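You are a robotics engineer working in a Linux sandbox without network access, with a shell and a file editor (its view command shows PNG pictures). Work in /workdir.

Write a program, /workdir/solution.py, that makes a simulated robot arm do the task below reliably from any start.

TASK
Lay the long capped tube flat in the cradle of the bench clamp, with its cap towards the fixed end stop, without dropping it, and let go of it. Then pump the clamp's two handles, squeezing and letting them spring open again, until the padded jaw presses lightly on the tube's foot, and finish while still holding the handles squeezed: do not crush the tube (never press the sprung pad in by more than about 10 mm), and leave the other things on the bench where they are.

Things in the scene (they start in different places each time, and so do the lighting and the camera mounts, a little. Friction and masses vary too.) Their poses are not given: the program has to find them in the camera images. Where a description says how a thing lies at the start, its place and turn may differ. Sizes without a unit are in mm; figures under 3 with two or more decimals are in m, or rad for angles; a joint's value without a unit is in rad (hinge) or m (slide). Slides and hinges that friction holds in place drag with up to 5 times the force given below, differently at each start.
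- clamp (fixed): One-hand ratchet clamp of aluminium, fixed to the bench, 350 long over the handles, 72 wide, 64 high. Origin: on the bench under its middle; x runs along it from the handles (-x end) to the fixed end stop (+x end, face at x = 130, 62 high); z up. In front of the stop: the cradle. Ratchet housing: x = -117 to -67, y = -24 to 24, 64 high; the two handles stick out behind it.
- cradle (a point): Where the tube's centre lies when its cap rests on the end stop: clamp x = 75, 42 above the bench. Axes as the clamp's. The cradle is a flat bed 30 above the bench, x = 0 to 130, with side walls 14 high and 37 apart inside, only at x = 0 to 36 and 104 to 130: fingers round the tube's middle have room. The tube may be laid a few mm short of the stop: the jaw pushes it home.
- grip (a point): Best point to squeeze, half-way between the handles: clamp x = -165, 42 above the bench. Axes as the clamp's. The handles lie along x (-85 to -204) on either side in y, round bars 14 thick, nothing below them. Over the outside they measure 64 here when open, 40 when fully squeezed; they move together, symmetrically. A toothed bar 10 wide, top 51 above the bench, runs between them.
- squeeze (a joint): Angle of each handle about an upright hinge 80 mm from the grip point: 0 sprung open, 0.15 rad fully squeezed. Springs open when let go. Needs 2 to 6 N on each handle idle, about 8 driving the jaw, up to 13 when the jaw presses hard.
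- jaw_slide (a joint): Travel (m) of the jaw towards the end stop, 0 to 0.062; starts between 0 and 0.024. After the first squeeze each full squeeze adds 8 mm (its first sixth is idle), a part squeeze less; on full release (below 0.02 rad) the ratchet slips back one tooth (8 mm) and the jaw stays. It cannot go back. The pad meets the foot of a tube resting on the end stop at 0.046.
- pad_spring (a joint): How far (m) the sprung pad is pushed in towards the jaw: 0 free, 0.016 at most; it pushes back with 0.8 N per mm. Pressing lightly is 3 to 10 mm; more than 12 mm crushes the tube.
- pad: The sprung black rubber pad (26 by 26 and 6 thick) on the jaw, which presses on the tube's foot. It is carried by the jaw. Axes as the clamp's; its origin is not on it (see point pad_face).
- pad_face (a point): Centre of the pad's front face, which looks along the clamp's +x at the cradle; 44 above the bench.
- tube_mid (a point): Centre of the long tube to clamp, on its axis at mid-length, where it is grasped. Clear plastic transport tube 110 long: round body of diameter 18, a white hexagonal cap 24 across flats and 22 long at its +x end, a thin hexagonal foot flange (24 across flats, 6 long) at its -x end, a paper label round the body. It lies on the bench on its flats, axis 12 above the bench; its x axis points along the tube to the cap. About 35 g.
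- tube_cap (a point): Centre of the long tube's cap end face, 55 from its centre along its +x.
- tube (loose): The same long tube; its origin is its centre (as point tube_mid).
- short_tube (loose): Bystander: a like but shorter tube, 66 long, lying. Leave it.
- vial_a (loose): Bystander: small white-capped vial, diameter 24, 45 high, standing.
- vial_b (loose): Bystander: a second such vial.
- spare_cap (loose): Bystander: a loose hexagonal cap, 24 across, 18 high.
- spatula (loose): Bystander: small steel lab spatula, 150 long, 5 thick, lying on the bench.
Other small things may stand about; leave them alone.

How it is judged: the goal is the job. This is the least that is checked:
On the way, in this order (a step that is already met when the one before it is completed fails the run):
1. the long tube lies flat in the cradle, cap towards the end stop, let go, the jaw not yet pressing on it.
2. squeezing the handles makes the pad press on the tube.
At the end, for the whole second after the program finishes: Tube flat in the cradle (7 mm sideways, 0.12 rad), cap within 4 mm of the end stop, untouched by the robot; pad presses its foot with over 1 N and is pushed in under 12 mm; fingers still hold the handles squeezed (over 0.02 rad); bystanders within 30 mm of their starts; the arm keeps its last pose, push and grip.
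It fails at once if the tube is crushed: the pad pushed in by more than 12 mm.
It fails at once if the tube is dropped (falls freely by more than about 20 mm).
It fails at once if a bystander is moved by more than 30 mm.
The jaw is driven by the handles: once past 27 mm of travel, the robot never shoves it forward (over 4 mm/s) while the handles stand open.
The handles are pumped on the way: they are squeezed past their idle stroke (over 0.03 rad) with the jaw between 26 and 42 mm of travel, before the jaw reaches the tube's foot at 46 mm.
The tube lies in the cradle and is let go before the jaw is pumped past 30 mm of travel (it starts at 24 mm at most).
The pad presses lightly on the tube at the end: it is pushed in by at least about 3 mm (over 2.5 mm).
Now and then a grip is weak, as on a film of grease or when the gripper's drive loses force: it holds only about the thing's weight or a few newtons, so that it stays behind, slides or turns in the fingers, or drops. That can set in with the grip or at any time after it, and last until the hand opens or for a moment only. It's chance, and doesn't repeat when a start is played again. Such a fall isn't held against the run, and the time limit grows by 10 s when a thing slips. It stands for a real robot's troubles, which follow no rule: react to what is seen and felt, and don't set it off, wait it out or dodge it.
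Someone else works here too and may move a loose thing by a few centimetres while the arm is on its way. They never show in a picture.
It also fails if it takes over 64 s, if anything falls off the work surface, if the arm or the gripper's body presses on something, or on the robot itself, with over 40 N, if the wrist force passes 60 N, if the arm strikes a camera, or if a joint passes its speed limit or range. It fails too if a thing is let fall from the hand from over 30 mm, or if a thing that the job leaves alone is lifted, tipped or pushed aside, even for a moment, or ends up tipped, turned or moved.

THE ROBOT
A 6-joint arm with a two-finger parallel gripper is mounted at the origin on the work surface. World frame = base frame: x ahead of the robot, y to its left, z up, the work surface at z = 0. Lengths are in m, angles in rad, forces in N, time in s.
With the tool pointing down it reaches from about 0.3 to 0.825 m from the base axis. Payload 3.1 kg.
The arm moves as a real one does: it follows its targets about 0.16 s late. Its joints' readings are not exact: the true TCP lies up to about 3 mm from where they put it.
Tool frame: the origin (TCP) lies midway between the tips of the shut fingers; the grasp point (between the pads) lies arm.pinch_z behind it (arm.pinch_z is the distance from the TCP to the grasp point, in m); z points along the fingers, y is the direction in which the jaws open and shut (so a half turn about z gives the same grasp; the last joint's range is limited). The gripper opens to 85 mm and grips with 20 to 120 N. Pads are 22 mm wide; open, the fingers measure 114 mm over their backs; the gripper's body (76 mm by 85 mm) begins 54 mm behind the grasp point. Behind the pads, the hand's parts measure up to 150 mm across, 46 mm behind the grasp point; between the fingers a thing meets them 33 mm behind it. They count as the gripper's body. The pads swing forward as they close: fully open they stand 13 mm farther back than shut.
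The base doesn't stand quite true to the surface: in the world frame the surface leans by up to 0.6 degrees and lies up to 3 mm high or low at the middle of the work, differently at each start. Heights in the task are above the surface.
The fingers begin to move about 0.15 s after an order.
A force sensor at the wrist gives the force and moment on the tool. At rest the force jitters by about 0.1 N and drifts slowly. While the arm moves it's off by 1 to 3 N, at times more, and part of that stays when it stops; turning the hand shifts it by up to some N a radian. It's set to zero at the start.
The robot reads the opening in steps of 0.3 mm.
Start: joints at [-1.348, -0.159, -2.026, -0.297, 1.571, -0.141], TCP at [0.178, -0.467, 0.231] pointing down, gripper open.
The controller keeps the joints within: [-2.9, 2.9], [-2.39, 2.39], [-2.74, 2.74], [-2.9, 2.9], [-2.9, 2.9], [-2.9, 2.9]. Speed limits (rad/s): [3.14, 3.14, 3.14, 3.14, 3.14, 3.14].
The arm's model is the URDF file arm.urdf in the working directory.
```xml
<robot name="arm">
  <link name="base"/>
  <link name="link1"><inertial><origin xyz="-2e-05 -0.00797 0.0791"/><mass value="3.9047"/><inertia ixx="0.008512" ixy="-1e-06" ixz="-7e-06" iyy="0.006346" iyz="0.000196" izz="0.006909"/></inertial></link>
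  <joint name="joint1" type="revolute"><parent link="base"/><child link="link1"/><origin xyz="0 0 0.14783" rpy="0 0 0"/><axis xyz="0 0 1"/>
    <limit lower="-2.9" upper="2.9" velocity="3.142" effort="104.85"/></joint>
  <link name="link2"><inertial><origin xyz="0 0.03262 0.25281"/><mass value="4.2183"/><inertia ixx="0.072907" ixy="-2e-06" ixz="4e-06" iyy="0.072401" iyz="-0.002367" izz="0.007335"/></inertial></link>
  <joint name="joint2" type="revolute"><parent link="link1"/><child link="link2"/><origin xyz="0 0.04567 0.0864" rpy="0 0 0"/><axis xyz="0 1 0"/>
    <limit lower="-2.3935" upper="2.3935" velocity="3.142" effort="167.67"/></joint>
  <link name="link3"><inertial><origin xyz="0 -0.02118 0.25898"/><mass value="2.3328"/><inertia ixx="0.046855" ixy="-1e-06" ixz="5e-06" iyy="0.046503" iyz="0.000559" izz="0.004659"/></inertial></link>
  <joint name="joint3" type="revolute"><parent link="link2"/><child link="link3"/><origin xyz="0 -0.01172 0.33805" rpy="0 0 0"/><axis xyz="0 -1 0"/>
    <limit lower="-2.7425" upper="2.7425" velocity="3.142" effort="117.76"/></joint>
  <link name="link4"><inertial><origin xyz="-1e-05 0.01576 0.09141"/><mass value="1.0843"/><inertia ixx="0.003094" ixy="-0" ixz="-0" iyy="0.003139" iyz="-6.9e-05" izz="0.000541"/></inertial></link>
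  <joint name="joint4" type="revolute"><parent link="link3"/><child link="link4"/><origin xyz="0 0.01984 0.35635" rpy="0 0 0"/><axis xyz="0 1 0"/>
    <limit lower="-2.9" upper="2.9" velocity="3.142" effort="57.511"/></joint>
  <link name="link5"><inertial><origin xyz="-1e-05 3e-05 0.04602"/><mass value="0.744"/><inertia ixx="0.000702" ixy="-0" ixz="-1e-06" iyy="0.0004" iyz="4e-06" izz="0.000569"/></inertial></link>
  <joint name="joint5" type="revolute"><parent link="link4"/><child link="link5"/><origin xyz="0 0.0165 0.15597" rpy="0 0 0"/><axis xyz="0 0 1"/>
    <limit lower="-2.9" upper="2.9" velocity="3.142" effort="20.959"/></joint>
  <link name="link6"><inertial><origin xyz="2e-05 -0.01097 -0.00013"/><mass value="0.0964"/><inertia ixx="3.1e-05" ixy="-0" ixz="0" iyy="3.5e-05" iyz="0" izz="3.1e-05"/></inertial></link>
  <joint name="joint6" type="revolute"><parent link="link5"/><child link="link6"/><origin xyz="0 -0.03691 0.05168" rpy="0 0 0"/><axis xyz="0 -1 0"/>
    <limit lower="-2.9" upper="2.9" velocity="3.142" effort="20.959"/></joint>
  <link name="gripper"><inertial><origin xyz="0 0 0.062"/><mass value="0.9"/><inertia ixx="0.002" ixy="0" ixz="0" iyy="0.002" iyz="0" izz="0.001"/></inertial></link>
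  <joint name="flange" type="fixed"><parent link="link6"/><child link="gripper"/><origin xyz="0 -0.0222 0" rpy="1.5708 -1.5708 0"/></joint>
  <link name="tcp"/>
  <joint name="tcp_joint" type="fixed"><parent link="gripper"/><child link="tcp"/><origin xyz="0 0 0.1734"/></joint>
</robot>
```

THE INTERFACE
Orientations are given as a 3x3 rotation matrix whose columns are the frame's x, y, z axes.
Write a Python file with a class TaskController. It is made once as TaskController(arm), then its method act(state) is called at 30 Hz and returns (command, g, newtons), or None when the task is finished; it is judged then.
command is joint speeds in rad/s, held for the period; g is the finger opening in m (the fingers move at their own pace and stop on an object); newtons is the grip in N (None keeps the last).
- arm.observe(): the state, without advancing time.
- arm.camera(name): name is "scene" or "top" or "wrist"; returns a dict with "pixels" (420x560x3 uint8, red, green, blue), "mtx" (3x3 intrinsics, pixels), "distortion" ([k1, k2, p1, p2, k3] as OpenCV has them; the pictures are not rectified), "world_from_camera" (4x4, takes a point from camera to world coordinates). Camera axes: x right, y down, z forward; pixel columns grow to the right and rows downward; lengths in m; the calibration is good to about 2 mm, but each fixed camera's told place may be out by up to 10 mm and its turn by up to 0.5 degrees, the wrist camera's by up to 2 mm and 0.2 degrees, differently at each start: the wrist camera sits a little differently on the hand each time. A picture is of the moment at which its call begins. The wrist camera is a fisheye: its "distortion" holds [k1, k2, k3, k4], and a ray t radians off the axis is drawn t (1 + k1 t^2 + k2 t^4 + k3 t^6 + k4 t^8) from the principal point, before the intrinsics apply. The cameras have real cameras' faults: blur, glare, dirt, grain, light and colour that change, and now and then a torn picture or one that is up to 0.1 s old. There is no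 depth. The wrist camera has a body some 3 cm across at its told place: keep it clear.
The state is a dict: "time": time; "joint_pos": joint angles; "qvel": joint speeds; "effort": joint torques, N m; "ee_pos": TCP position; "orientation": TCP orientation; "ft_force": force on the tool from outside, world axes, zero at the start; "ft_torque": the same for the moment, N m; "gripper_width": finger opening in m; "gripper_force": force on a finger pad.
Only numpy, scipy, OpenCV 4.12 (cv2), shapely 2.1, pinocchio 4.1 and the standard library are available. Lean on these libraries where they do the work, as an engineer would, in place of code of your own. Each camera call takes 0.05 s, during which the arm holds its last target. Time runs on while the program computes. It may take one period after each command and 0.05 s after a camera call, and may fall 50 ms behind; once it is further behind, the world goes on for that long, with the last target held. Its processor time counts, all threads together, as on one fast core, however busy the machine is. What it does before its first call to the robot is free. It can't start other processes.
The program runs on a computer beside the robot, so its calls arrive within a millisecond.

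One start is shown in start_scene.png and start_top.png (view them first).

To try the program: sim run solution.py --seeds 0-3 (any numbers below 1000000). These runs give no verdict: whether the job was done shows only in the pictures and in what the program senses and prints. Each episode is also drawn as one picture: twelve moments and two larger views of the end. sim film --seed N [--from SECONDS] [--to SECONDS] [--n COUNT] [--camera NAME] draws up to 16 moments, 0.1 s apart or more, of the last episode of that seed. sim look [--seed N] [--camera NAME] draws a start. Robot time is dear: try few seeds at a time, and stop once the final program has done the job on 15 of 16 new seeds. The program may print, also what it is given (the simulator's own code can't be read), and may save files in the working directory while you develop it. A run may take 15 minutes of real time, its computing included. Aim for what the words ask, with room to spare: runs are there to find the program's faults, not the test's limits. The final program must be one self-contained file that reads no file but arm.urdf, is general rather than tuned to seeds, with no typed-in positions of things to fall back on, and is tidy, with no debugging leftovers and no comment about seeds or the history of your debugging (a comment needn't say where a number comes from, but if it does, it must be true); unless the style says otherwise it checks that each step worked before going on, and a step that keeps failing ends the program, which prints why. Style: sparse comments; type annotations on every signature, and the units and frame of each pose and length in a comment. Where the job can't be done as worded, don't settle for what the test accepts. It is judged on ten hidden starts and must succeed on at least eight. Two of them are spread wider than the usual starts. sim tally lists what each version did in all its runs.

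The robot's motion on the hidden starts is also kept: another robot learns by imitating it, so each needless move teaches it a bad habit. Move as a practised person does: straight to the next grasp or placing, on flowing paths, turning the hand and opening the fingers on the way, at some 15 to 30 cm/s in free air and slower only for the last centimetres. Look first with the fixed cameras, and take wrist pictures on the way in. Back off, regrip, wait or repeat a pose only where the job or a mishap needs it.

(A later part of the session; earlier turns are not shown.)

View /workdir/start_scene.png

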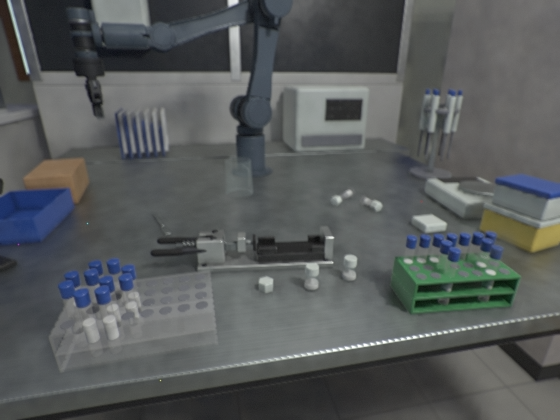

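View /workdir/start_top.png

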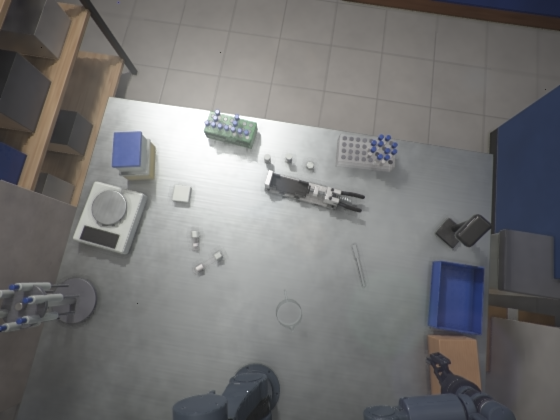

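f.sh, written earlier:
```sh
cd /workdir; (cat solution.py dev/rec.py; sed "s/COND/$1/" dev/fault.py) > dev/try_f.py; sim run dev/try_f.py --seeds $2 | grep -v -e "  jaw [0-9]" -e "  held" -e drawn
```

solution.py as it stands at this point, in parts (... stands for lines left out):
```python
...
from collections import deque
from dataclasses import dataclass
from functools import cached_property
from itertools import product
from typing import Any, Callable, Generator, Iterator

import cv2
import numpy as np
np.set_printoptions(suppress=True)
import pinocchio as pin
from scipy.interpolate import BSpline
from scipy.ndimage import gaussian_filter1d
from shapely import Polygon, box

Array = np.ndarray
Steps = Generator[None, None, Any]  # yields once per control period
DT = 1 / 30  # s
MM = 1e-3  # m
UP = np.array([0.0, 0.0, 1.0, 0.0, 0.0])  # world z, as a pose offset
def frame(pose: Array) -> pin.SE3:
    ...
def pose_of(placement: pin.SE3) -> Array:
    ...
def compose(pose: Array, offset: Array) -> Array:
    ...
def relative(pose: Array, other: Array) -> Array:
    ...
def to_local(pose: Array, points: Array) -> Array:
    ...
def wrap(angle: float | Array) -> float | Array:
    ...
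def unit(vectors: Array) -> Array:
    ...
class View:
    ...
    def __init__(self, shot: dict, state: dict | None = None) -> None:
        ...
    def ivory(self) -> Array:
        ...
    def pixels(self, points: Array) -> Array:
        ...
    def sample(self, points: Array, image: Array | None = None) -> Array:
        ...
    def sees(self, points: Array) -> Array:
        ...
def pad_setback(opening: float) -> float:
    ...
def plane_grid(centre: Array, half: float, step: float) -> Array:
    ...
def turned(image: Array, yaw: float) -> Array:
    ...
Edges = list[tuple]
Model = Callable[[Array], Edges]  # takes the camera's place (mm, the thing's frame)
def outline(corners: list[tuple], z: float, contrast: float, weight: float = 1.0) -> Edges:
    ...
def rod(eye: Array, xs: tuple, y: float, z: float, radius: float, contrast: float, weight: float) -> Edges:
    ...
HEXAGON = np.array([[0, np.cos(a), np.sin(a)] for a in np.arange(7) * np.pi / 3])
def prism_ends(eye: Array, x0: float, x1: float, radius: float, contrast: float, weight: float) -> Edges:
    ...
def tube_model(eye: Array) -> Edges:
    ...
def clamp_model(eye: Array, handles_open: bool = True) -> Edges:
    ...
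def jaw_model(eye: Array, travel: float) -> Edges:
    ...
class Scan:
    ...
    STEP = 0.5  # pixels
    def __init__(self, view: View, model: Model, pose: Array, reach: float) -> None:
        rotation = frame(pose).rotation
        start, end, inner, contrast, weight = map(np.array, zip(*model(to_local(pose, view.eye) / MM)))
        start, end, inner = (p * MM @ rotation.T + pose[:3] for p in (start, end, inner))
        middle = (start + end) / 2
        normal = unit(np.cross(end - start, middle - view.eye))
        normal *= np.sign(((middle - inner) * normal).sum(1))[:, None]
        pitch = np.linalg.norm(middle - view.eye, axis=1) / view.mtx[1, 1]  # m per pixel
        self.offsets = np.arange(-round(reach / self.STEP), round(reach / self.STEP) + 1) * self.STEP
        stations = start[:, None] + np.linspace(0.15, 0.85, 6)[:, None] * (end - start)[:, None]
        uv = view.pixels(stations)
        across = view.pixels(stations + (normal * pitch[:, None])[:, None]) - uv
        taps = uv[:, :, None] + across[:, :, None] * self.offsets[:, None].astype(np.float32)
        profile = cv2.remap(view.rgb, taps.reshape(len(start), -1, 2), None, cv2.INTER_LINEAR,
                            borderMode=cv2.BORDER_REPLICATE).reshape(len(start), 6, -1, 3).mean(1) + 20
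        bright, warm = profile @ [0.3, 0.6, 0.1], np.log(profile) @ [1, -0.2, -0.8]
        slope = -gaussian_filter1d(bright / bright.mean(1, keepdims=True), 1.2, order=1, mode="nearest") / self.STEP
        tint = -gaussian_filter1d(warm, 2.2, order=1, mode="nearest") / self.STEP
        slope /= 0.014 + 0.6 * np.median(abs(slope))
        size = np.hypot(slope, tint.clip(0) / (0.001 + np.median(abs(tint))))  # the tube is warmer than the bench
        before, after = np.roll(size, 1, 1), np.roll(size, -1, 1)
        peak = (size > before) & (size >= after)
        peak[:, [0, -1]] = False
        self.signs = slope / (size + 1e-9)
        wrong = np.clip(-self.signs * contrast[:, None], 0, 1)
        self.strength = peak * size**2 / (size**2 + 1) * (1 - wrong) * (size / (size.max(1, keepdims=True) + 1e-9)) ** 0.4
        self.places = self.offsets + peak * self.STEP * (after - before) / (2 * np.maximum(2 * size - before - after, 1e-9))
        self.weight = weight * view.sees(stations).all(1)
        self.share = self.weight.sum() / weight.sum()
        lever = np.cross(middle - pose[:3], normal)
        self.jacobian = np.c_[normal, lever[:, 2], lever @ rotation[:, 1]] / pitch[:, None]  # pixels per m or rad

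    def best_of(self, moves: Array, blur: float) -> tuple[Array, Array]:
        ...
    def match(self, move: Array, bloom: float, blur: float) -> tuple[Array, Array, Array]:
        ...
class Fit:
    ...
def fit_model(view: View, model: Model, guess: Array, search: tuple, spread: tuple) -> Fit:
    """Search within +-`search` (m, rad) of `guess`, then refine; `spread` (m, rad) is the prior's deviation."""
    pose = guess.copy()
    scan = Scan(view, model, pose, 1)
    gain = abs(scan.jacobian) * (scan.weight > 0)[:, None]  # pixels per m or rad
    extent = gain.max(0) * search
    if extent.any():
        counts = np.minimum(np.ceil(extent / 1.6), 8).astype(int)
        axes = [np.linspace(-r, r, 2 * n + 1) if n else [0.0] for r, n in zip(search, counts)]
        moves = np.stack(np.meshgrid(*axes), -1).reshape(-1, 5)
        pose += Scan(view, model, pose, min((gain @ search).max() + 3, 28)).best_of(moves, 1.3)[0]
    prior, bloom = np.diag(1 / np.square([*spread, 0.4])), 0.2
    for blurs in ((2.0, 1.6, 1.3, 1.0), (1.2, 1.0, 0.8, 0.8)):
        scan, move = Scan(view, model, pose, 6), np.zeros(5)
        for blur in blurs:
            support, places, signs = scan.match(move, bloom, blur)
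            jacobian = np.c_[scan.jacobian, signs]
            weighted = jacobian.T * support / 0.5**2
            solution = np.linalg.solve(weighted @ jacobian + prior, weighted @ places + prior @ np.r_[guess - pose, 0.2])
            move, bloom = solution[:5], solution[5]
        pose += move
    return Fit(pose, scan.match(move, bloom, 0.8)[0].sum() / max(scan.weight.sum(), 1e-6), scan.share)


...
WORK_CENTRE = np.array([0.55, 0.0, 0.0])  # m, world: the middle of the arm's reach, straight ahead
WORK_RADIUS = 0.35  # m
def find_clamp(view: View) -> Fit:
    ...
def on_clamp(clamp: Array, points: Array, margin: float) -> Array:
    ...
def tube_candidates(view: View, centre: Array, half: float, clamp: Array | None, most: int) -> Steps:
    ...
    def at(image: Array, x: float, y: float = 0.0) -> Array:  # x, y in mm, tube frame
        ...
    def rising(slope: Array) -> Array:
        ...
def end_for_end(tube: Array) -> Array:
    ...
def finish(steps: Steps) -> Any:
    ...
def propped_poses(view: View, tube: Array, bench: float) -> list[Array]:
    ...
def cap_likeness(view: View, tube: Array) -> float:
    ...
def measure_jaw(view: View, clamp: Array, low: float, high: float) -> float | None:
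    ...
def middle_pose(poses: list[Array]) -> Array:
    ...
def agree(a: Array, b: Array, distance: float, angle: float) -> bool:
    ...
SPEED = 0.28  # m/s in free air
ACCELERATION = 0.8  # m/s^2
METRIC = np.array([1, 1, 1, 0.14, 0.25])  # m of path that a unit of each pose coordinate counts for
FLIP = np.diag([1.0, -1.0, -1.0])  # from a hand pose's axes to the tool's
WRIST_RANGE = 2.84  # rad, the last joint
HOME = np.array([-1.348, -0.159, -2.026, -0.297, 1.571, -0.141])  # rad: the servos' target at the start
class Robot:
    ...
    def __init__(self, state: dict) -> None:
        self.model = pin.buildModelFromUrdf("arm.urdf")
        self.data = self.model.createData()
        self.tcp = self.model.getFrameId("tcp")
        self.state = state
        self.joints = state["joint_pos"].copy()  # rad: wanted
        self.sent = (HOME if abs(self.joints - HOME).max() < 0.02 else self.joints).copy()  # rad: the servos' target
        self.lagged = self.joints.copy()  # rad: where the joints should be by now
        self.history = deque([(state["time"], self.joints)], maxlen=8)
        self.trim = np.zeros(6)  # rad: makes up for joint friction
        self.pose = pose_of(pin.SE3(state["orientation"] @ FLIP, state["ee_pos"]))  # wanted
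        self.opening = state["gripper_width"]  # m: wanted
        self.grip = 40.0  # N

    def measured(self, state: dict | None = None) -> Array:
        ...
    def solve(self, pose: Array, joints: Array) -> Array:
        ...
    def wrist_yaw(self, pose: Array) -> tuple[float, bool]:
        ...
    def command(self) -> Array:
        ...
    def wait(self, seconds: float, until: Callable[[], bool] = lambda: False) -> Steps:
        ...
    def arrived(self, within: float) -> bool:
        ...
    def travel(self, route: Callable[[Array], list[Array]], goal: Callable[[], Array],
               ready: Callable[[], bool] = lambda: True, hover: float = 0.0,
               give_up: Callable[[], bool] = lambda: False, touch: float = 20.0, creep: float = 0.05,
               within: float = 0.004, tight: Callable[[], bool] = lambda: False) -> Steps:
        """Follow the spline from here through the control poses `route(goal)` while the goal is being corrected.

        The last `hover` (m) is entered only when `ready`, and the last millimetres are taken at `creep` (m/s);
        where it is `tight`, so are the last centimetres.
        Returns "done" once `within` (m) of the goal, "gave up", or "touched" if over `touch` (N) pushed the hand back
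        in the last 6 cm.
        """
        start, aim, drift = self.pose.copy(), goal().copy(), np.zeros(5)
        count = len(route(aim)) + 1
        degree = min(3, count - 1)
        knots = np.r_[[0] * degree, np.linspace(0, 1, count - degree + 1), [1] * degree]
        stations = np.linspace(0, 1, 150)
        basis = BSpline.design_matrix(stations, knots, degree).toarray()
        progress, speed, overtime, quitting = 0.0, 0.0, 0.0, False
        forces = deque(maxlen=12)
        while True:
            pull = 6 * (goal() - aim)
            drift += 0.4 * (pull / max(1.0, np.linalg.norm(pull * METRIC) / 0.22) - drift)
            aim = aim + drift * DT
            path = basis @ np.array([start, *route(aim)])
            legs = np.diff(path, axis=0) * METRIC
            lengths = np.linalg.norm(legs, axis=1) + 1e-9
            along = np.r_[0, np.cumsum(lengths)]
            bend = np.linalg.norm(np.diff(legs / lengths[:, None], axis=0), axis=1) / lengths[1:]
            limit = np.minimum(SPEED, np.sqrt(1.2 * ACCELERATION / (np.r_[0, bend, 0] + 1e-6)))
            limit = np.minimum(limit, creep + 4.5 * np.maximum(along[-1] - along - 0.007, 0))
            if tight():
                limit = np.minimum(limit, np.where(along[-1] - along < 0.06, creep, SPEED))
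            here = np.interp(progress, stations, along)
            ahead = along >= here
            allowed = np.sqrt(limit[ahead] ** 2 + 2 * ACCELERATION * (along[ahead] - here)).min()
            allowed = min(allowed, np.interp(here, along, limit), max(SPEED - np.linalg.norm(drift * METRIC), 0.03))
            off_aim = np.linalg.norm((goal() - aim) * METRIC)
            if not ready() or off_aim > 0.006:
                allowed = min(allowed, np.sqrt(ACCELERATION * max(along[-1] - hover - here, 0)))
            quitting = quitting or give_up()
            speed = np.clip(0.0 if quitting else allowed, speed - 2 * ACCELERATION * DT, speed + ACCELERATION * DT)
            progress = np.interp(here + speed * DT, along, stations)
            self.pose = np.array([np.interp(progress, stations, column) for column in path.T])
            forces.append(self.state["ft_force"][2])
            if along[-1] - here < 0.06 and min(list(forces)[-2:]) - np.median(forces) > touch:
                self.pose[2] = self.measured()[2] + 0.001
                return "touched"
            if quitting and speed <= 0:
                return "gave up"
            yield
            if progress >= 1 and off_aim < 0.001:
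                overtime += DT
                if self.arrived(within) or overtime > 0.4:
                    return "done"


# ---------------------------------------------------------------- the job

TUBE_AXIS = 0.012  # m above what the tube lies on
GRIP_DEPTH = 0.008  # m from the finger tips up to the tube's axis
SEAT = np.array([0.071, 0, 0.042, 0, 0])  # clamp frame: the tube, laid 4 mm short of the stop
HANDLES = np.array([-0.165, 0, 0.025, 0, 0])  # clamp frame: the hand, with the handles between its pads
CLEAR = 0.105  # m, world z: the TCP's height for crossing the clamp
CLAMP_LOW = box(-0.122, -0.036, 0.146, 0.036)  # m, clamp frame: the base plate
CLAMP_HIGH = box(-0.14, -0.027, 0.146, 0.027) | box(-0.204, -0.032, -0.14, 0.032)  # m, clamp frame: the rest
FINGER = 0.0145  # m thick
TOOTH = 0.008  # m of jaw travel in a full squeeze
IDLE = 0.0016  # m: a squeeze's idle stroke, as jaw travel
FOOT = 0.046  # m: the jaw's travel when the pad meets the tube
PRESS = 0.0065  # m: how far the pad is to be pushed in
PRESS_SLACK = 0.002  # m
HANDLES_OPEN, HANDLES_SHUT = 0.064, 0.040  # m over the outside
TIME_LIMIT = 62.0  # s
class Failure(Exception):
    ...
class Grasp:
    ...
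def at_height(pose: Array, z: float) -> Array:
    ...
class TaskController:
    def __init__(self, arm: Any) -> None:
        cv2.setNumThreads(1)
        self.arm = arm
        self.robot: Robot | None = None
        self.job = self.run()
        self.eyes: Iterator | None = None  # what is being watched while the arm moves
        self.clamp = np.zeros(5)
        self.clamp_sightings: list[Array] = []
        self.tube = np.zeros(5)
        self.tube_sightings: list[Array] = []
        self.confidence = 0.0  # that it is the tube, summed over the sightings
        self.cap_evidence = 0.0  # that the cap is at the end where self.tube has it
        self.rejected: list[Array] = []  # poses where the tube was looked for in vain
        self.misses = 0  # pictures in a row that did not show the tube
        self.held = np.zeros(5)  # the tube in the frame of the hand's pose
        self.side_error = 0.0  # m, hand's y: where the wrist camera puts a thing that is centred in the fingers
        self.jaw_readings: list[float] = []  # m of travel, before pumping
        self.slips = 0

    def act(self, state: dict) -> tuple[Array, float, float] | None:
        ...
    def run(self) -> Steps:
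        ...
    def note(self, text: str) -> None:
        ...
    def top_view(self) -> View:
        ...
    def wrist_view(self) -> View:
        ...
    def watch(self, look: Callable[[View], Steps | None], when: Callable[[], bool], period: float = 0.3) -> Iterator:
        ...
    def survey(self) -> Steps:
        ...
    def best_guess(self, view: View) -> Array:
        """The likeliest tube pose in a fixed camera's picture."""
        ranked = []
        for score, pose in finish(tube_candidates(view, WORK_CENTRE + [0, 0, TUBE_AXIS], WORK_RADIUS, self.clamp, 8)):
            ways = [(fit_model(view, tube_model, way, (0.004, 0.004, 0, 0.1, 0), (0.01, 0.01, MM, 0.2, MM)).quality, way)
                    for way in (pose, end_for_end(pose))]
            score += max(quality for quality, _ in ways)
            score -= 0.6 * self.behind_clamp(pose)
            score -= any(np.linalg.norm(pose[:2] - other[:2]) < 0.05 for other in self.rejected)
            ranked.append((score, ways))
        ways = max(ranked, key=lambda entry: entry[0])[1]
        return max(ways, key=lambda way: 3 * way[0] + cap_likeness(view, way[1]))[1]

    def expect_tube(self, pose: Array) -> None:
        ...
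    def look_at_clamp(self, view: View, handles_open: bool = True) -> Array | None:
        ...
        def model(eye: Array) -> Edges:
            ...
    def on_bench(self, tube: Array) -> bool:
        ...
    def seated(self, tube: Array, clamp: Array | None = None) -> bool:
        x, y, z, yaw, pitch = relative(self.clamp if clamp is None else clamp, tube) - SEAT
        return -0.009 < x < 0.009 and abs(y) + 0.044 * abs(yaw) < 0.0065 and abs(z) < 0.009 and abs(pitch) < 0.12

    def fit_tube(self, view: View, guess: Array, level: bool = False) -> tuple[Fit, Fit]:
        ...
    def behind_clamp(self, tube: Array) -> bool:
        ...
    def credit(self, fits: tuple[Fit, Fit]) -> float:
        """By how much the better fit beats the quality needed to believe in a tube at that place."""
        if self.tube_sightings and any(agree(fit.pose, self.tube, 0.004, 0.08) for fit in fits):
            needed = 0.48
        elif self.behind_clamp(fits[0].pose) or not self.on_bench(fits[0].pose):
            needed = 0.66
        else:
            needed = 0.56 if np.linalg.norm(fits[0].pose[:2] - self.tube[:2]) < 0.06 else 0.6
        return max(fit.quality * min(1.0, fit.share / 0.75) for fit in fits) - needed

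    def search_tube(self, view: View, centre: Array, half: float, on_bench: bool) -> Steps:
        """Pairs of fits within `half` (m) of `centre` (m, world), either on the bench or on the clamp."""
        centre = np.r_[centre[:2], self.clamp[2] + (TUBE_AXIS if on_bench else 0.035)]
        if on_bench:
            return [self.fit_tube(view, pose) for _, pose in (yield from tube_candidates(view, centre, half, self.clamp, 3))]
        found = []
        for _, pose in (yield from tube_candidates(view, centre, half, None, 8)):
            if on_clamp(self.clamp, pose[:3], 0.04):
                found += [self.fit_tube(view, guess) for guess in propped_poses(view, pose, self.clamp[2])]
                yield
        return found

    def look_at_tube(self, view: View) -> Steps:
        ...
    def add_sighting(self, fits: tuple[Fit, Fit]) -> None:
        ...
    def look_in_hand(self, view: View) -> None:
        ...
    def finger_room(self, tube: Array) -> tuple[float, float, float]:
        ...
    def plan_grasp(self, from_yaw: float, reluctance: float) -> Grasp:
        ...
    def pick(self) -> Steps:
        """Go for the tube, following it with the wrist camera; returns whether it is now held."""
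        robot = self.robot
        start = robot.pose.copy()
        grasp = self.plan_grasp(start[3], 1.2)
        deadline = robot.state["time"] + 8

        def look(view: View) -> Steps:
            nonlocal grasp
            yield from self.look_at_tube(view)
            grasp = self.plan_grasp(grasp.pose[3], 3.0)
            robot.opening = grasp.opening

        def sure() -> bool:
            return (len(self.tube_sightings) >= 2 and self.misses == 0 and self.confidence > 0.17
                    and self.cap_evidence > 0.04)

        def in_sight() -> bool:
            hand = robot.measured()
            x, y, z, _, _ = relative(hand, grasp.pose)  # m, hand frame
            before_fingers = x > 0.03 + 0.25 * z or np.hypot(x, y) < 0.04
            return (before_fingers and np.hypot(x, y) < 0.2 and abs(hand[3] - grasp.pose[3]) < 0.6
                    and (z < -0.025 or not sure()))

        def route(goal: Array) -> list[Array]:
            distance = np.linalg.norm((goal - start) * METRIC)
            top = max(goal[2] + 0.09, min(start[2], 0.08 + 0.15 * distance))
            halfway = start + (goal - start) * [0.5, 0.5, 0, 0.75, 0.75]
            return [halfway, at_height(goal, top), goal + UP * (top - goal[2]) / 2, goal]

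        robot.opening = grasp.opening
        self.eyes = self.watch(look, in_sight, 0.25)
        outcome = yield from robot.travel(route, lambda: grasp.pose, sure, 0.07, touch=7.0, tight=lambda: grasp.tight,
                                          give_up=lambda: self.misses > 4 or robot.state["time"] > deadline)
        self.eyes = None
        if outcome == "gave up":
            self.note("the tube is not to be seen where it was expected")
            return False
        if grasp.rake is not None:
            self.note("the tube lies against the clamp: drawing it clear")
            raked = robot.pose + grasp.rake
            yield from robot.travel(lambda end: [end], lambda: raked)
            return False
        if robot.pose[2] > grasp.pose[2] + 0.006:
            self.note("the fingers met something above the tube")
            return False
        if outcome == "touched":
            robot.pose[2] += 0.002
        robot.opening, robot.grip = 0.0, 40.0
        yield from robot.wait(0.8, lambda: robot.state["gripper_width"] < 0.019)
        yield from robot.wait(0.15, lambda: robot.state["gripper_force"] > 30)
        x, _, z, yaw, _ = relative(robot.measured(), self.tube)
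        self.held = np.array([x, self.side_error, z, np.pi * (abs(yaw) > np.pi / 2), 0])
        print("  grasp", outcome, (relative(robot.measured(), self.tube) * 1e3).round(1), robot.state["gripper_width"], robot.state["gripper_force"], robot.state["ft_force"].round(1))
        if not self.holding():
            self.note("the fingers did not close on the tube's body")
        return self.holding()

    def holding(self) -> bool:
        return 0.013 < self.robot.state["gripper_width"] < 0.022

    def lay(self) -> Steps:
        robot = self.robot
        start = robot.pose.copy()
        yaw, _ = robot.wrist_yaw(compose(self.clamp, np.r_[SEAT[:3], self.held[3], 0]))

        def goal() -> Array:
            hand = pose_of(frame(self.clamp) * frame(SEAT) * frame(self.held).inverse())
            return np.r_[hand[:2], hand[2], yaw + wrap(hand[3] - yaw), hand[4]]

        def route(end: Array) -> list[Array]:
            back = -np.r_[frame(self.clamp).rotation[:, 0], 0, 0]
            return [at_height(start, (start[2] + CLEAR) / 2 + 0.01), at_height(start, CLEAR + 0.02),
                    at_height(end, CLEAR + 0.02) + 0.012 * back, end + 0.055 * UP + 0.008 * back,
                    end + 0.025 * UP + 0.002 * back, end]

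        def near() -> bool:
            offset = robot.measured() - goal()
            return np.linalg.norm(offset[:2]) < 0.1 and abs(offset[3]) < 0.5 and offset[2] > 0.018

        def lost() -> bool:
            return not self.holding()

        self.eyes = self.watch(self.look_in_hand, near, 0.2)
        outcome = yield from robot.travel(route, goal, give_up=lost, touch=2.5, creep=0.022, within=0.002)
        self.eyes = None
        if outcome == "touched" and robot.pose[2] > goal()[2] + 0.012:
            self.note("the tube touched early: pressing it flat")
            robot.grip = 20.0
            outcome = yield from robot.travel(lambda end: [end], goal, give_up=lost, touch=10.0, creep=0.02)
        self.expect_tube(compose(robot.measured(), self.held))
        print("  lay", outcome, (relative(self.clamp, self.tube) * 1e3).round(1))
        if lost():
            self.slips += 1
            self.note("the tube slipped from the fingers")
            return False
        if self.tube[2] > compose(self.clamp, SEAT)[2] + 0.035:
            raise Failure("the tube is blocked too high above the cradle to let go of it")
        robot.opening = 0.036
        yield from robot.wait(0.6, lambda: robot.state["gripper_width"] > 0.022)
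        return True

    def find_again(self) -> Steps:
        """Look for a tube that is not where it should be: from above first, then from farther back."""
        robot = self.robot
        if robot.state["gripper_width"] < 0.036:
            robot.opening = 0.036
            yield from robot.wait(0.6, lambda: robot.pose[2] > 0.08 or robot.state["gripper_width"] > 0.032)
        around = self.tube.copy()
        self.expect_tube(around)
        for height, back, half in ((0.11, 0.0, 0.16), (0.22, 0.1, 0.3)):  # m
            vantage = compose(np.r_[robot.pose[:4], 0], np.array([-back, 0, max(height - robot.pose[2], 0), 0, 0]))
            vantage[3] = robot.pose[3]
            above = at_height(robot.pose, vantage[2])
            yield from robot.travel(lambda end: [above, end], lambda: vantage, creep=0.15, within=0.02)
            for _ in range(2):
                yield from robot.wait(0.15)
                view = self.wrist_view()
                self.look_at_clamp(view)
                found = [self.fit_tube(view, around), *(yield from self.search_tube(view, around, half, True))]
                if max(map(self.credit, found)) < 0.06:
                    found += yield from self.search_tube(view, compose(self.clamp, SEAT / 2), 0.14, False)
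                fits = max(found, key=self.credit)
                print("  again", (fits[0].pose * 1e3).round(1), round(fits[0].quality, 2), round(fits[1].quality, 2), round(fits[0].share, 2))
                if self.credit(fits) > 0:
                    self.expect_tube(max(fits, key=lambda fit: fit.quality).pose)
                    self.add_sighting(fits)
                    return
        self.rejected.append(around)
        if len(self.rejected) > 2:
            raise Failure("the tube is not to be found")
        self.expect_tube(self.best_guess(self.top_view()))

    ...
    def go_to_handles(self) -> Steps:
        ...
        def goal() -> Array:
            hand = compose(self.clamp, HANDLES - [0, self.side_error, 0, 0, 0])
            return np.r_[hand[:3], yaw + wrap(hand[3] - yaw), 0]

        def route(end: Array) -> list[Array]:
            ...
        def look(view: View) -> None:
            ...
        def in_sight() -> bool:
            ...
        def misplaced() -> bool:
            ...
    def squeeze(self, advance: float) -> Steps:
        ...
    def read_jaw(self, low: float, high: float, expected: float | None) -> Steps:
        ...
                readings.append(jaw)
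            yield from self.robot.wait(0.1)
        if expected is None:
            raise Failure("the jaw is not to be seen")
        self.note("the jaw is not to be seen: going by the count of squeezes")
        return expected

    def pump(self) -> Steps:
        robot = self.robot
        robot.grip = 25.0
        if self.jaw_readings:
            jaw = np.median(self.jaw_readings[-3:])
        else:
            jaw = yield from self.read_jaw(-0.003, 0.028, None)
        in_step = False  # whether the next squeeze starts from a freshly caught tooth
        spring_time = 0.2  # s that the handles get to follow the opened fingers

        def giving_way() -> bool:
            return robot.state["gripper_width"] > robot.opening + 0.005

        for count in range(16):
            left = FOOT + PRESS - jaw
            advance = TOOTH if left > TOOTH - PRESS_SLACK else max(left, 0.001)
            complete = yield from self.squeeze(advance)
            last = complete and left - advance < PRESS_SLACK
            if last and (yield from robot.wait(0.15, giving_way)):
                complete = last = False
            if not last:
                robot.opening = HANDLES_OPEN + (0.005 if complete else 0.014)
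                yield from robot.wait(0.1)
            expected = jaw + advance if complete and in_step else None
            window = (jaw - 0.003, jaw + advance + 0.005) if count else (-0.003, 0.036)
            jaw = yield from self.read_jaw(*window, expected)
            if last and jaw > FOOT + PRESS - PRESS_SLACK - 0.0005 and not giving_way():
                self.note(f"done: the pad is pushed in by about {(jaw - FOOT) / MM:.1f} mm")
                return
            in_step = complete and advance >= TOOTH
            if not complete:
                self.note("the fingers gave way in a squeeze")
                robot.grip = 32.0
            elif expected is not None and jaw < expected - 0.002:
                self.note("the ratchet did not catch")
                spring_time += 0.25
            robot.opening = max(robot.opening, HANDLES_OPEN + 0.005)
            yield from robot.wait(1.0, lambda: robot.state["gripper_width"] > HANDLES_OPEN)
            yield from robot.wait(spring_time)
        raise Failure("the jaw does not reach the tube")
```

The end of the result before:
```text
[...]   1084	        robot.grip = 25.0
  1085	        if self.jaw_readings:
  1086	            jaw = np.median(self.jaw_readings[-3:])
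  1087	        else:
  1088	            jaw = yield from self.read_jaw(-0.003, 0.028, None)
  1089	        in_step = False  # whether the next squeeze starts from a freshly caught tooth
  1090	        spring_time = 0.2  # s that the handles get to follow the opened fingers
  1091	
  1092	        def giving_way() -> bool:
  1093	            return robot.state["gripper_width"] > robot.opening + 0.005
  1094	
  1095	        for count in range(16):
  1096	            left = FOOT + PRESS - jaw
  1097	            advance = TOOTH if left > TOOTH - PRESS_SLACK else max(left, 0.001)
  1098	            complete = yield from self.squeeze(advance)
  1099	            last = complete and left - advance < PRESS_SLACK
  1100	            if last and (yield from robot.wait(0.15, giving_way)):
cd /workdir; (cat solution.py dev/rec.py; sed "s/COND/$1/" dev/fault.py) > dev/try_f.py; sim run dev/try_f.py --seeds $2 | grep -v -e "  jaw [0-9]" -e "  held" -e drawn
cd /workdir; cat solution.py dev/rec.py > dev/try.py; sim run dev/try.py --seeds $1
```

```bash
cd /workdir && sed -n 258,266p solution.py; echo ......; sed -n 770,856p solution.py; echo .....; sed -n 1095,1200p solution.py; cat dev/fault.py dev/ed.py
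```

```bash
cd /workdir && sh dev/f.sh "z>.06 and abs(y)<.075" 31
```

```text
    def match(self, move: Array, bloom: float, blur: float) -> tuple[Array, Array, Array]:
        """After the pose change `move`, each edge's best step: its support, place (pixels) and sign.

        `bloom` is how far (pixels) bright faces spread over their edges.
        """
        misfit = self.places - (self.jacobian @ move)[:, None] - bloom * self.signs
        support = self.strength * np.exp(-0.5 * (misfit / blur) ** 2)
        pick = np.arange(len(support)), support.argmax(1)
        return support[pick] * self.weight, self.places[pick], self.signs[pick]
......
    def look_at_tube(self, view: View) -> Steps:
        fits = self.fit_tube(view, self.tube)
        quality = max(fit.quality for fit in fits)
        if quality < 0.66:
            half = 0.08 if self.misses < 2 else 0.2  # m
            for found in (yield from self.search_tube(view, self.tube, half, self.on_bench(self.tube))):
                if self.credit(found) > 0 and max(fit.quality for fit in found) > quality + 0.05:
                    fits, quality = found, max(fit.quality for fit in found)
        print("  look", round(self.robot.state["time"], 2), (fits[0].pose * 1e3).round(1), round(fits[0].quality, 2), round(fits[1].quality, 2), round(fits[0].share, 2))
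        if self.credit(fits) > 0:
            self.add_sighting(fits)
        else:
            self.misses += 1
        yield
        self.look_at_clamp(view)

    def add_sighting(self, fits: tuple[Fit, Fit]) -> None:
        same, other = sorted(fits, key=lambda fit: abs(wrap(fit.pose[3] - self.tube[3])))
        if not agree(same.pose, self.tube, 0.03, 0.5):
            self.cap_evidence = 0.0
        self.cap_evidence = 0.5 * self.cap_evidence + same.quality - other.quality
        if self.cap_evidence < -0.02:
            same, self.cap_evidence = other, -self.cap_evidence
        if not agree(same.pose, self.tube, 0.015, 0.2):
            self.confidence = 0.0
        if not agree(same.pose, self.tube, 0.005, 0.08):
            self.tube_sightings = []
        self.confidence += same.quality - 0.52
        self.tube_sightings.append(same.pose)
        self.tube = middle_pose(self.tube_sightings[-3:])
        self.misses = 0

    def look_in_hand(self, view: View) -> None:
        hand = self.robot.measured(view.state)
        fit = fit_model(view, tube_model, compose(hand, self.held), (0.008, 0.008, 0, 0, 0),
                        (0.01, 0.01, 0.0005, 0.01, 0.002))
        seen = relative(hand, fit.pose)
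        print("  held", (seen * 1e3).round(1), round(fit.quality, 2), round(fit.share, 2))
        if fit.quality > 0.55 and abs(seen[1]) < 0.004:
            self.held[:2] += 0.7 * (seen[:2] - self.held[:2])
            self.side_error = self.held[1]
        self.look_at_clamp(view)

    # -------- the tube

    def finger_room(self, tube: Array) -> tuple[float, float, float]:
        """Where along the tube to grasp it, with what opening, and how far that keeps from the clamp (all m)."""
        if not self.on_bench(tube):
            return 0.0, 0.032, 0.0
        local = frame(relative(self.clamp, tube))
        choices = []
        for shift, opening in product((0.0, -0.007, 0.007, -0.013, 0.013), (0.040, 0.034, 0.028)):
            gaps = [0.004]
            for part, thickness in ((CLAMP_LOW, FINGER), (CLAMP_HIGH, FINGER + 0.009)):
                span = opening / 2 + thickness
                corners = box(shift - 0.012, -span, shift + 0.012, span).exterior.coords
                fingers = Polygon([(local * np.array([x, y, 0.0]))[:2] for x, y in corners])
                gaps.append(fingers.distance(part) - fingers.intersection(part).area / 0.024)
            choices.append((shift, opening, min(gaps)))
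        return max(choices, key=lambda choice: choice[2] - 0.1 * abs(choice[0]) + 0.05 * choice[1])

    def plan_grasp(self, from_yaw: float, reluctance: float) -> Grasp:
        """The grasp that needs least turning for the whole job.

        Turning away from `from_yaw` (rad) before the grasp counts `reluctance` times as much as turning later.
        """
        tube = self.tube
        shift, opening, room = self.finger_room(tube)
        offset, rake = np.array([shift, 0, -GRIP_DEPTH, 0, 0]), None
        if room < -0.001:
            away = -np.sign(relative(tube, compose(self.clamp, relative(self.clamp, tube) * [0.9, 0, 1, 0, 0]))[1])
            opening = 0.05
            offset = np.array([shift, away * (opening / 2 - 0.007), 0.001 - pad_setback(opening), 0, 0])
            rake = 0.025 * away * np.r_[frame(tube).rotation[:, 1], 0, 0]
        options = []
        for turn in (0.0, np.pi):
            hand = compose(tube, offset + [0, 0, 0, turn, 0])
            yaw, can_pick = self.robot.wrist_yaw(hand)
            lay_yaw, can_lay = self.robot.wrist_yaw(compose(self.clamp, np.r_[SEAT[:3], turn, 0]))
            if can_pick and can_lay:
                cost = reluctance * abs(yaw - from_yaw) + abs(lay_yaw - yaw) + 1.3 * turn
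                options.append((cost, np.r_[hand[:3], yaw, hand[4]]))
        if not options or not 0.28 < np.linalg.norm(tube[:2]) < 0.83:
            raise Failure("the tube lies out of reach")
        return Grasp(min(options, key=lambda option: option[0])[1], opening, room < 0.003, rake)

    def pick(self) -> Steps:
.....
        for count in range(16):
            left = FOOT + PRESS - jaw
            advance = TOOTH if left > TOOTH - PRESS_SLACK else max(left, 0.001)
            complete = yield from self.squeeze(advance)
            last = complete and left - advance < PRESS_SLACK
            if last and (yield from robot.wait(0.15, giving_way)):
                complete = last = False
            if not last:
                robot.opening = HANDLES_OPEN + (0.005 if complete else 0.014)
                yield from robot.wait(0.1)
            expected = jaw + advance if complete and in_step else None
            window = (jaw - 0.003, jaw + advance + 0.005) if count else (-0.003, 0.036)
            jaw = yield from self.read_jaw(*window, expected)
            if last and jaw > FOOT + PRESS - PRESS_SLACK - 0.0005 and not giving_way():
                self.note(f"done: the pad is pushed in by about {(jaw - FOOT) / MM:.1f} mm")
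                return
            in_step = complete and advance >= TOOTH
            if not complete:
                self.note("the fingers gave way in a squeeze")
                robot.grip = 32.0
            elif expected is not None and jaw < expected - 0.002:
                self.note("the ratchet did not catch")
                spring_time += 0.25
            robot.opening = max(robot.opening, HANDLES_OPEN + 0.005)
            yield from robot.wait(1.0, lambda: robot.state["gripper_width"] > HANDLES_OPEN)
            yield from robot.wait(spring_time)
        raise Failure("the jaw does not reach the tube")

_Rec=TaskController
class TaskController(_Rec):
    t0=None
    def act(s,st):
        r=super().act(st)
        if r is None: return r
        if s.t0 is None and s.tag=='lay':
            x,y,z,_,_=relative(s.clamp,s.robot.measured())
            if COND: s.t0=st['time']; print('INJECT',st['time'],x,y,z)
        if s.t0 is not None and st['time']<s.t0+.17: return r[0],.03,r[2]
        return r
s=open('/workdir/solution.py').read()
def rep(a,b):
    global s
    assert s.count(a)>=1,a
    s=s.replace(a,b)
def between(a,b,new):
    global s
    i=s.index(a); j=s.index(b,i) if b else len(s); s=s[:i]+new+s[j:]
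def save(): open('/workdir/solution.py','w').write(s)
```

```text
seed 31: ran (23.89 s, 0.82 s of it while the program computed)
  peaks (forces smoothed over 0.04 s; joint_speed as a share of its limit): {'wrist_N': 26.85, 'joint_speed': 0.64}; upsets: ['tube was moved 18 mm at 2.2 s']
  printed:
      look 2.08 [ 467.8  -26.1   10.7 3032.7   -0.1] 0.79 0.51 1.0
      look 2.36 [ 468.4   -7.9    9.7 3024.7   -0.1] 0.82 0.55 1.0
      look 2.56 [ 468.6   -8.6    9.9 3022.6   -0.1] 0.85 0.57 1.0
      look 2.84 [ 468.7   -9.3    9.8 3031.5    0.1] 0.68 0.47 1.0
      look 3.21 [ 468.3  -10.7    9.9 3074.6   -0.1] 0.54 0.44 1.0
      look 3.49 [ 468.8   -9.9   13.5 3004.8   -0.6] 0.52 0.4 1.0
      grasp done [   -0.1     0.1     7.7 -3138.     -0.5] 0.016550000000000002 39.167101979255676 [-1.8 -0.   0.4]
    INJECT 5.225 0.07103868406923454 0.07161678437628305 0.12037145448945961
      lay gave up [ 60.4  15.8 121.8 176.5  -2.7]
      5.6 s: the tube slipped from the fingers
      again [ 572.8 -100.4   27.6 -834.3 -397.2] 0.52 0.38 1.0
      again [ 586.7   12.7   28.6 1177.8  260. ] 0.49 0.58 0.81
      again [  755.     96.7    14.  -1650.1     0.3] 0.63 0.48 0.92
      again [  755.     96.7    13.9 -1642.3     0.1] 0.64 0.51 0.92
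      look 12.18 [ 544.   -36.2   12.9 1895.2   -0.1] 0.44 0.55 0.64
      look 12.46 [ 528.2  -42.8    9.9 1847.3    0.3] 0.59 0.48 0.99
      look 12.74 [ 528.4  -42.4   10.2 1890.5    0.3] 0.66 0.46 1.0
      look 13.03 [ 528.5  -41.2   12.2 1878.9    0.2] 0.56 0.44 1.0
      look 13.31 [ 529.5  -40.8   12.  1841.9    0.5] 0.66 0.55 0.96
      grasp done [ 0.4  0.1  8.1 -0.6 -0.3] 0.016219 38.89321267604828 [ 0.  -1.1  0.6]
      lay done [70.7 -0.4 43.6  0.1  0.6]
      seat [ 70.4  -2.1  41.6 -28.2   0.4] 0.65 0.48 1.0
     22.5 s: done: the pad is pushed in by about 8.1 mm
    rec 37 clamp [ 605.  -92.   -1. 1560.   -0.]
1 run
```

```bash
cd /workdir && cp solution.py dev/sol_c.py && cat > dev/e9.py <<'EOF'
exec(open('/workdir/dev/ed.py').read())
import re
s="".join(l for l in s.splitlines(True) if not re.match(r'\s*print\("  ',l) and 'set_printoptions' not in l)
rep('''        size = np.hypot(slope, tint.clip(0) / (0.001 + np.median(abs(tint))))  # the tube is warmer than the bench
''','''        size = np.hypot(slope, tint.clip(0) / (0.001 + np.median(abs(tint))))  # a yellower inner side counts too
''')
rep('''        self.strength = peak * size**2 / (size**2 + 1) * (1 - wrong) * (size / (size.max(1, keepdims=True) + 1e-9)) ** 0.4
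        self.places = self.offsets + peak * self.STEP * (after - before) / (2 * np.maximum(2 * size - before - after, 1e-9))
''','''        prominence = (size / (size.max(1, keepdims=True) + 1e-9)) ** 0.4
        self.strength = peak * size**2 / (size**2 + 1) * (1 - wrong) * prominence
        curvature = np.maximum(2 * size - before - after, 1e-9)
        self.places = self.offsets + peak * self.STEP * (after - before) / (2 * curvature)
''')
rep('''            solution = np.linalg.solve(weighted @ jacobian + prior, weighted @ places + prior @ np.r_[guess - pose, 0.2])
''','''            pull = weighted @ places + prior @ np.r_[guess - pose, 0.2]
            solution = np.linalg.solve(weighted @ jacobian + prior, pull)
''')
rep('''        for score, pose in finish(tube_candidates(view, WORK_CENTRE + [0, 0, TUBE_AXIS], WORK_RADIUS, self.clamp, 8)):
            ways = [(fit_model(view, tube_model, way, (0.004, 0.004, 0, 0.1, 0), (0.01, 0.01, MM, 0.2, MM)).quality, way)
''','''        search, spread = (0.004, 0.004, 0, 0.1, 0), (0.01, 0.01, MM, 0.2, MM)  # m, rad
        for score, pose in finish(tube_candidates(view, WORK_CENTRE + [0, 0, TUBE_AXIS], WORK_RADIUS, self.clamp, 8)):
            ways = [(fit_model(view, tube_model, way, search, spread).quality, way)
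''')
rep('''            return [self.fit_tube(view, pose) for _, pose in (yield from tube_candidates(view, centre, half, self.clamp, 3))]
''','''            candidates = yield from tube_candidates(view, centre, half, self.clamp, 3)
            return [self.fit_tube(view, pose) for _, pose in candidates]
''')
rep('''        elif self.behind_clamp(fits[0].pose) or not self.on_bench(fits[0].pose):
            needed = 0.66
''','''        elif self.behind_clamp(fits[0].pose) or not self.on_bench(fits[0].pose):
            needed = 0.68
''')
rep('''        """Follow the spline from here through the control poses `route(goal)` while the goal is being corrected.

        The last `hover` (m) is entered only when `ready`, and the last millimetres are taken at `creep` (m/s);
        where it is `tight`, so are the last centimetres.
        Returns "done" once `within` (m) of the goal, "gave up", or "touched" if over `touch` (N) pushed the hand back
        in the last 6 cm.
''','''        """Follow the spline from here along the control poses `route(goal)` while the goal is being corrected.

        The last `hover` (m) is entered only when `ready`. The last millimetres are taken at `creep` (m/s), and so
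        are the last centimetres where it is `tight`. Returns "done" once `within` (m) of the goal, "gave up" after
        braking for `give_up`, or "touched" if over `touch` (N) pushed the hand up in the last 6 cm.
''')
rep('''        self.clamp = np.zeros(5)
''','''        self.clamp = np.zeros(5)  # pose, world
''')
rep('''        self.tube = np.zeros(5)
''','''        self.tube = np.zeros(5)  # pose, world
''')
rep("  # the tube in the frame of the hand's pose","  # m, rad: the tube in the frame of the hand's pose")
rep("0.042, 0, 0])  # clamp frame:","0.042, 0, 0])  # m, rad, clamp frame:")
rep("0.025, 0, 0])  # clamp frame:","0.025, 0, 0])  # m, rad, clamp frame:")
rep('''state["ee_pos"]))  # wanted''','''state["ee_pos"]))  # the hand's, wanted''')
rep('''            return np.r_[hand[:2], hand[2], yaw + wrap''','''            return np.r_[hand[:3], yaw + wrap''')
rep('''        x, y, z, yaw, pitch = relative(self.clamp if clamp is None else clamp, tube) - SEAT
''','''        x, y, z, yaw, pitch = relative(self.clamp if clamp is None else clamp, tube) - SEAT  # m, rad, clamp frame
''')
rep('''        x, _, z, yaw, _ = relative(robot.measured(), self.tube)
''','''        x, _, z, yaw, _ = relative(robot.measured(), self.tube)  # m, rad, hand frame
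''')
rep('''        seen = relative(hand, fit.pose)
''','''        seen = relative(hand, fit.pose)  # m, rad, hand frame
''')
rep('''        offset, rake = np.array([shift, 0, -GRIP_DEPTH, 0, 0]), None
''','''        offset, rake = np.array([shift, 0, -GRIP_DEPTH, 0, 0]), None  # m, rad: the hand in the tube's frame
''')
rep('''        robot.opening, robot.grip = 0.0, 40.0
''','''        robot.opening, robot.grip = 0.0, 40.0  # m, N
''')
rep('''    def lay(self) -> Steps:
''','''    def lay(self) -> Steps:
        """Carry the tube to the cradle, set it down and open the fingers; returns False if it slipped on the way."""
''')
rep('''    def pump(self) -> Steps:
        robot = self.robot
        robot.grip = 25.0
''','''    def pump(self) -> Steps:
        """Squeeze and release, reading the jaw's travel (m) after each stroke, and keep hold in the last one."""
        robot = self.robot
        robot.grip = 25.0  # N
''')
rep("for height, back, half in ((0.11, 0.0, 0.16), (0.22, 0.1, 0.3)):  # m","for height, back, half in ((0.11, 0.0, 0.16), (0.22, 0.1, 0.3)):  # m: world z, along the hand's -x, search")
rep('''        local = frame(relative(self.clamp, tube))
''','''        local = frame(relative(self.clamp, tube))  # m, clamp frame
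''')
save()
EOF
python3 dev/e9.py; awk 'length>120{print FILENAME": "FNR": "length}' solution.py; grep -n "print" solution.py; python3 -m pyflakes solution.py 2>&1 | head; python3 - <<'EOF'
import ast,re
src=open('/workdir/solution.py').read()
t=ast.parse(src)
for n in ast.walk(t):
    if isinstance(n,ast.FunctionDef):
        if n.returns is None: print('ret',n.name)
        for a in n.args.args:
            if a.annotation is None and a.arg!='self': print('arg',n.name,a.arg)
        if len(re.findall(r'\b'+n.name+r'\b',src))<2: print('unused',n.name)
for w in set(re.findall(r'\b[A-Za-z_]\w+\b',src)):
    pass
names={}
for n in ast.walk(t):
    if isinstance(n,ast.Name): names.setdefault(n.id,set()).add(type(n.ctx).__name__)
print([k for k,v in names.items() if 'Load' not in v])
attrs={}
for n in ast.walk(t):
    if isinstance(n,ast.Attribute): attrs.setdefault(n.attr,set()).add(type(n.ctx).__name__)
print([k for k,v in attrs.items() if 'Load' not in v])
for n in ast.walk(t):
    if isinstance(n,(ast.Import,ast.ImportFrom)):
        for a in n.names:
            if (a.asname or a.name) not in names: print('imp',a.name)
EOF
cat dev/rec.py
```

```text
662:        print(f"{self.robot.state['time']:5.1f} s: {text}")
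unused act
['STEP', 'share', '_']
[]

import pickle as _pk, os as _os, time as _t
_Base=TaskController
class _Arm:
    def __init__(s,arm,o): s.arm=arm; s.o=o; s.pinch_z=arm.pinch_z
    def observe(s): return s.arm.observe()
    def camera(s,n):
        st=s.arm.observe(); c=s.arm.camera(n); o=s.o
        g=o.job
        while getattr(g,'gi_yieldfrom',None) is not None and g.gi_code.co_name=='run': g=g.gi_yieldfrom
        o.pics.append(dict(c,st=st,name=n,tag=o.tag,clamp=o.clamp.copy(),tube=o.tube.copy(),held=o.held.copy())); return c
class TaskController(_Base):
    def __init__(s,arm):
        s.pics=[]; s.log=[]; s.tag='survey'; super().__init__(_Arm(arm,s))
    def act(s,st):
        g=s.job.gi_yieldfrom
        if g is not None: s.tag=g.gi_code.co_name
        try: r=super().act(st)
        except Exception:
            import traceback; print(traceback.format_exc()); r=None
        s.log.append((st,s.robot.pose.copy(),s.robot.opening,s.tag,s.robot.trim.copy()))
        if r is None or st['time']>62:
            k=len([f for f in _os.listdir('data') if f.startswith('r')]); print('rec',k,'clamp',(s.clamp*1e3).round(0))
            _pk.dump((s.log,s.pics),open(f'data/r{k}.pkl','wb')); return None
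        return r
```

```bash
cd /workdir && cat > dev/fault2.py <<'EOF'

_Rec=TaskController
class TaskController(_Rec):
    phase=0
    def read_jaw(s,lo,hi,e):
        j=yield from super().read_jaw(lo,hi,e); s.j=j; print('jaw',round(s.robot.state['time'],2),round(j*1e3,1),e and round(e*1e3,1),round(s.robot.state['gripper_width']*1e3,1)); return j
    j=0
    def act(s,st):
        r=super().act(st)
        if r is None: print('end width',st['gripper_width'],st['ft_force']); return r
        if s.tag=='pump' and s.phase==0 and s.j>JJ and st['gripper_width']<WW and r[1]<.06: s.phase=1; print('INJECT',st['time'])
        if s.phase==1:
            if r[1]>.064: s.phase=2
            else: return r[0],.066,r[2]
        return r
EOF
(cat solution.py dev/rec.py; sed "s/JJ/.043/;s/WW/.045/" dev/fault2.py) > dev/try_g.py; sim run dev/try_g.py --seeds 35
(cat solution.py dev/rec.py; sed "s/JJ/.035/;s/WW/.058/" dev/fault2.py) > dev/try_g.py; sim run dev/try_g.py --seeds 36
```

```text
seed 35: ran (19.73 s, 0.42 s of it while the program computed)
  peaks (forces smoothed over 0.04 s; joint_speed as a share of its limit): {'wrist_N': 28.18, 'joint_speed': 0.62}; upsets: ['tube was moved 22 mm at 2.6 s']
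  printed:
    jaw 12.75 13.8 None 47.0
    jaw 13.57 21.8 21.8 38.4
    jaw 14.48 29.7 29.8 38.4
    jaw 15.4 37.8 37.7 38.7
    jaw 16.32 45.9 45.8 38.7
    INJECT 17.1
    jaw 17.55 53.7 None 77.5
     17.6 s: the fingers gave way in a squeeze
    jaw 18.38 53.7 None 57.3
     18.4 s: done: the pad is pushed in by about 7.7 mm
    rec 38 clamp [ 6.160e+02  9.000e+01 -3.000e+00  1.755e+03 -1.000e+00]
    end width 0.057263 [5.72268644e+00 1.07814899e-04 2.88898402e+00]
seed 35 drawn, picture: /workdir/pics/film_91_35.png
1 run
seed 36: ran (14.84 s, 0.24 s of it while the program computed)
  peaks (forces smoothed over 0.04 s; joint_speed as a share of its limit): {'wrist_N': 30.78, 'joint_speed': 0.53}
  printed:
    jaw 9.96 21.8 None 47.0
    jaw 10.78 29.8 29.8 38.7
    jaw 11.69 37.8 37.8 38.7
    INJECT 12.4083
    jaw 12.61 45.7 45.8 44.4
    jaw 13.49 53.6 53.7 38.7
     13.5 s: done: the pad is pushed in by about 7.6 mm
    rec 39 clamp [ 687.   91.   -2. 1542.    0.]
    end width 0.038727000000000004 [-8.82994135 -1.93539341 23.86016379]
seed 36 drawn, picture: /workdir/pics/film_92_36.png
1 run
```

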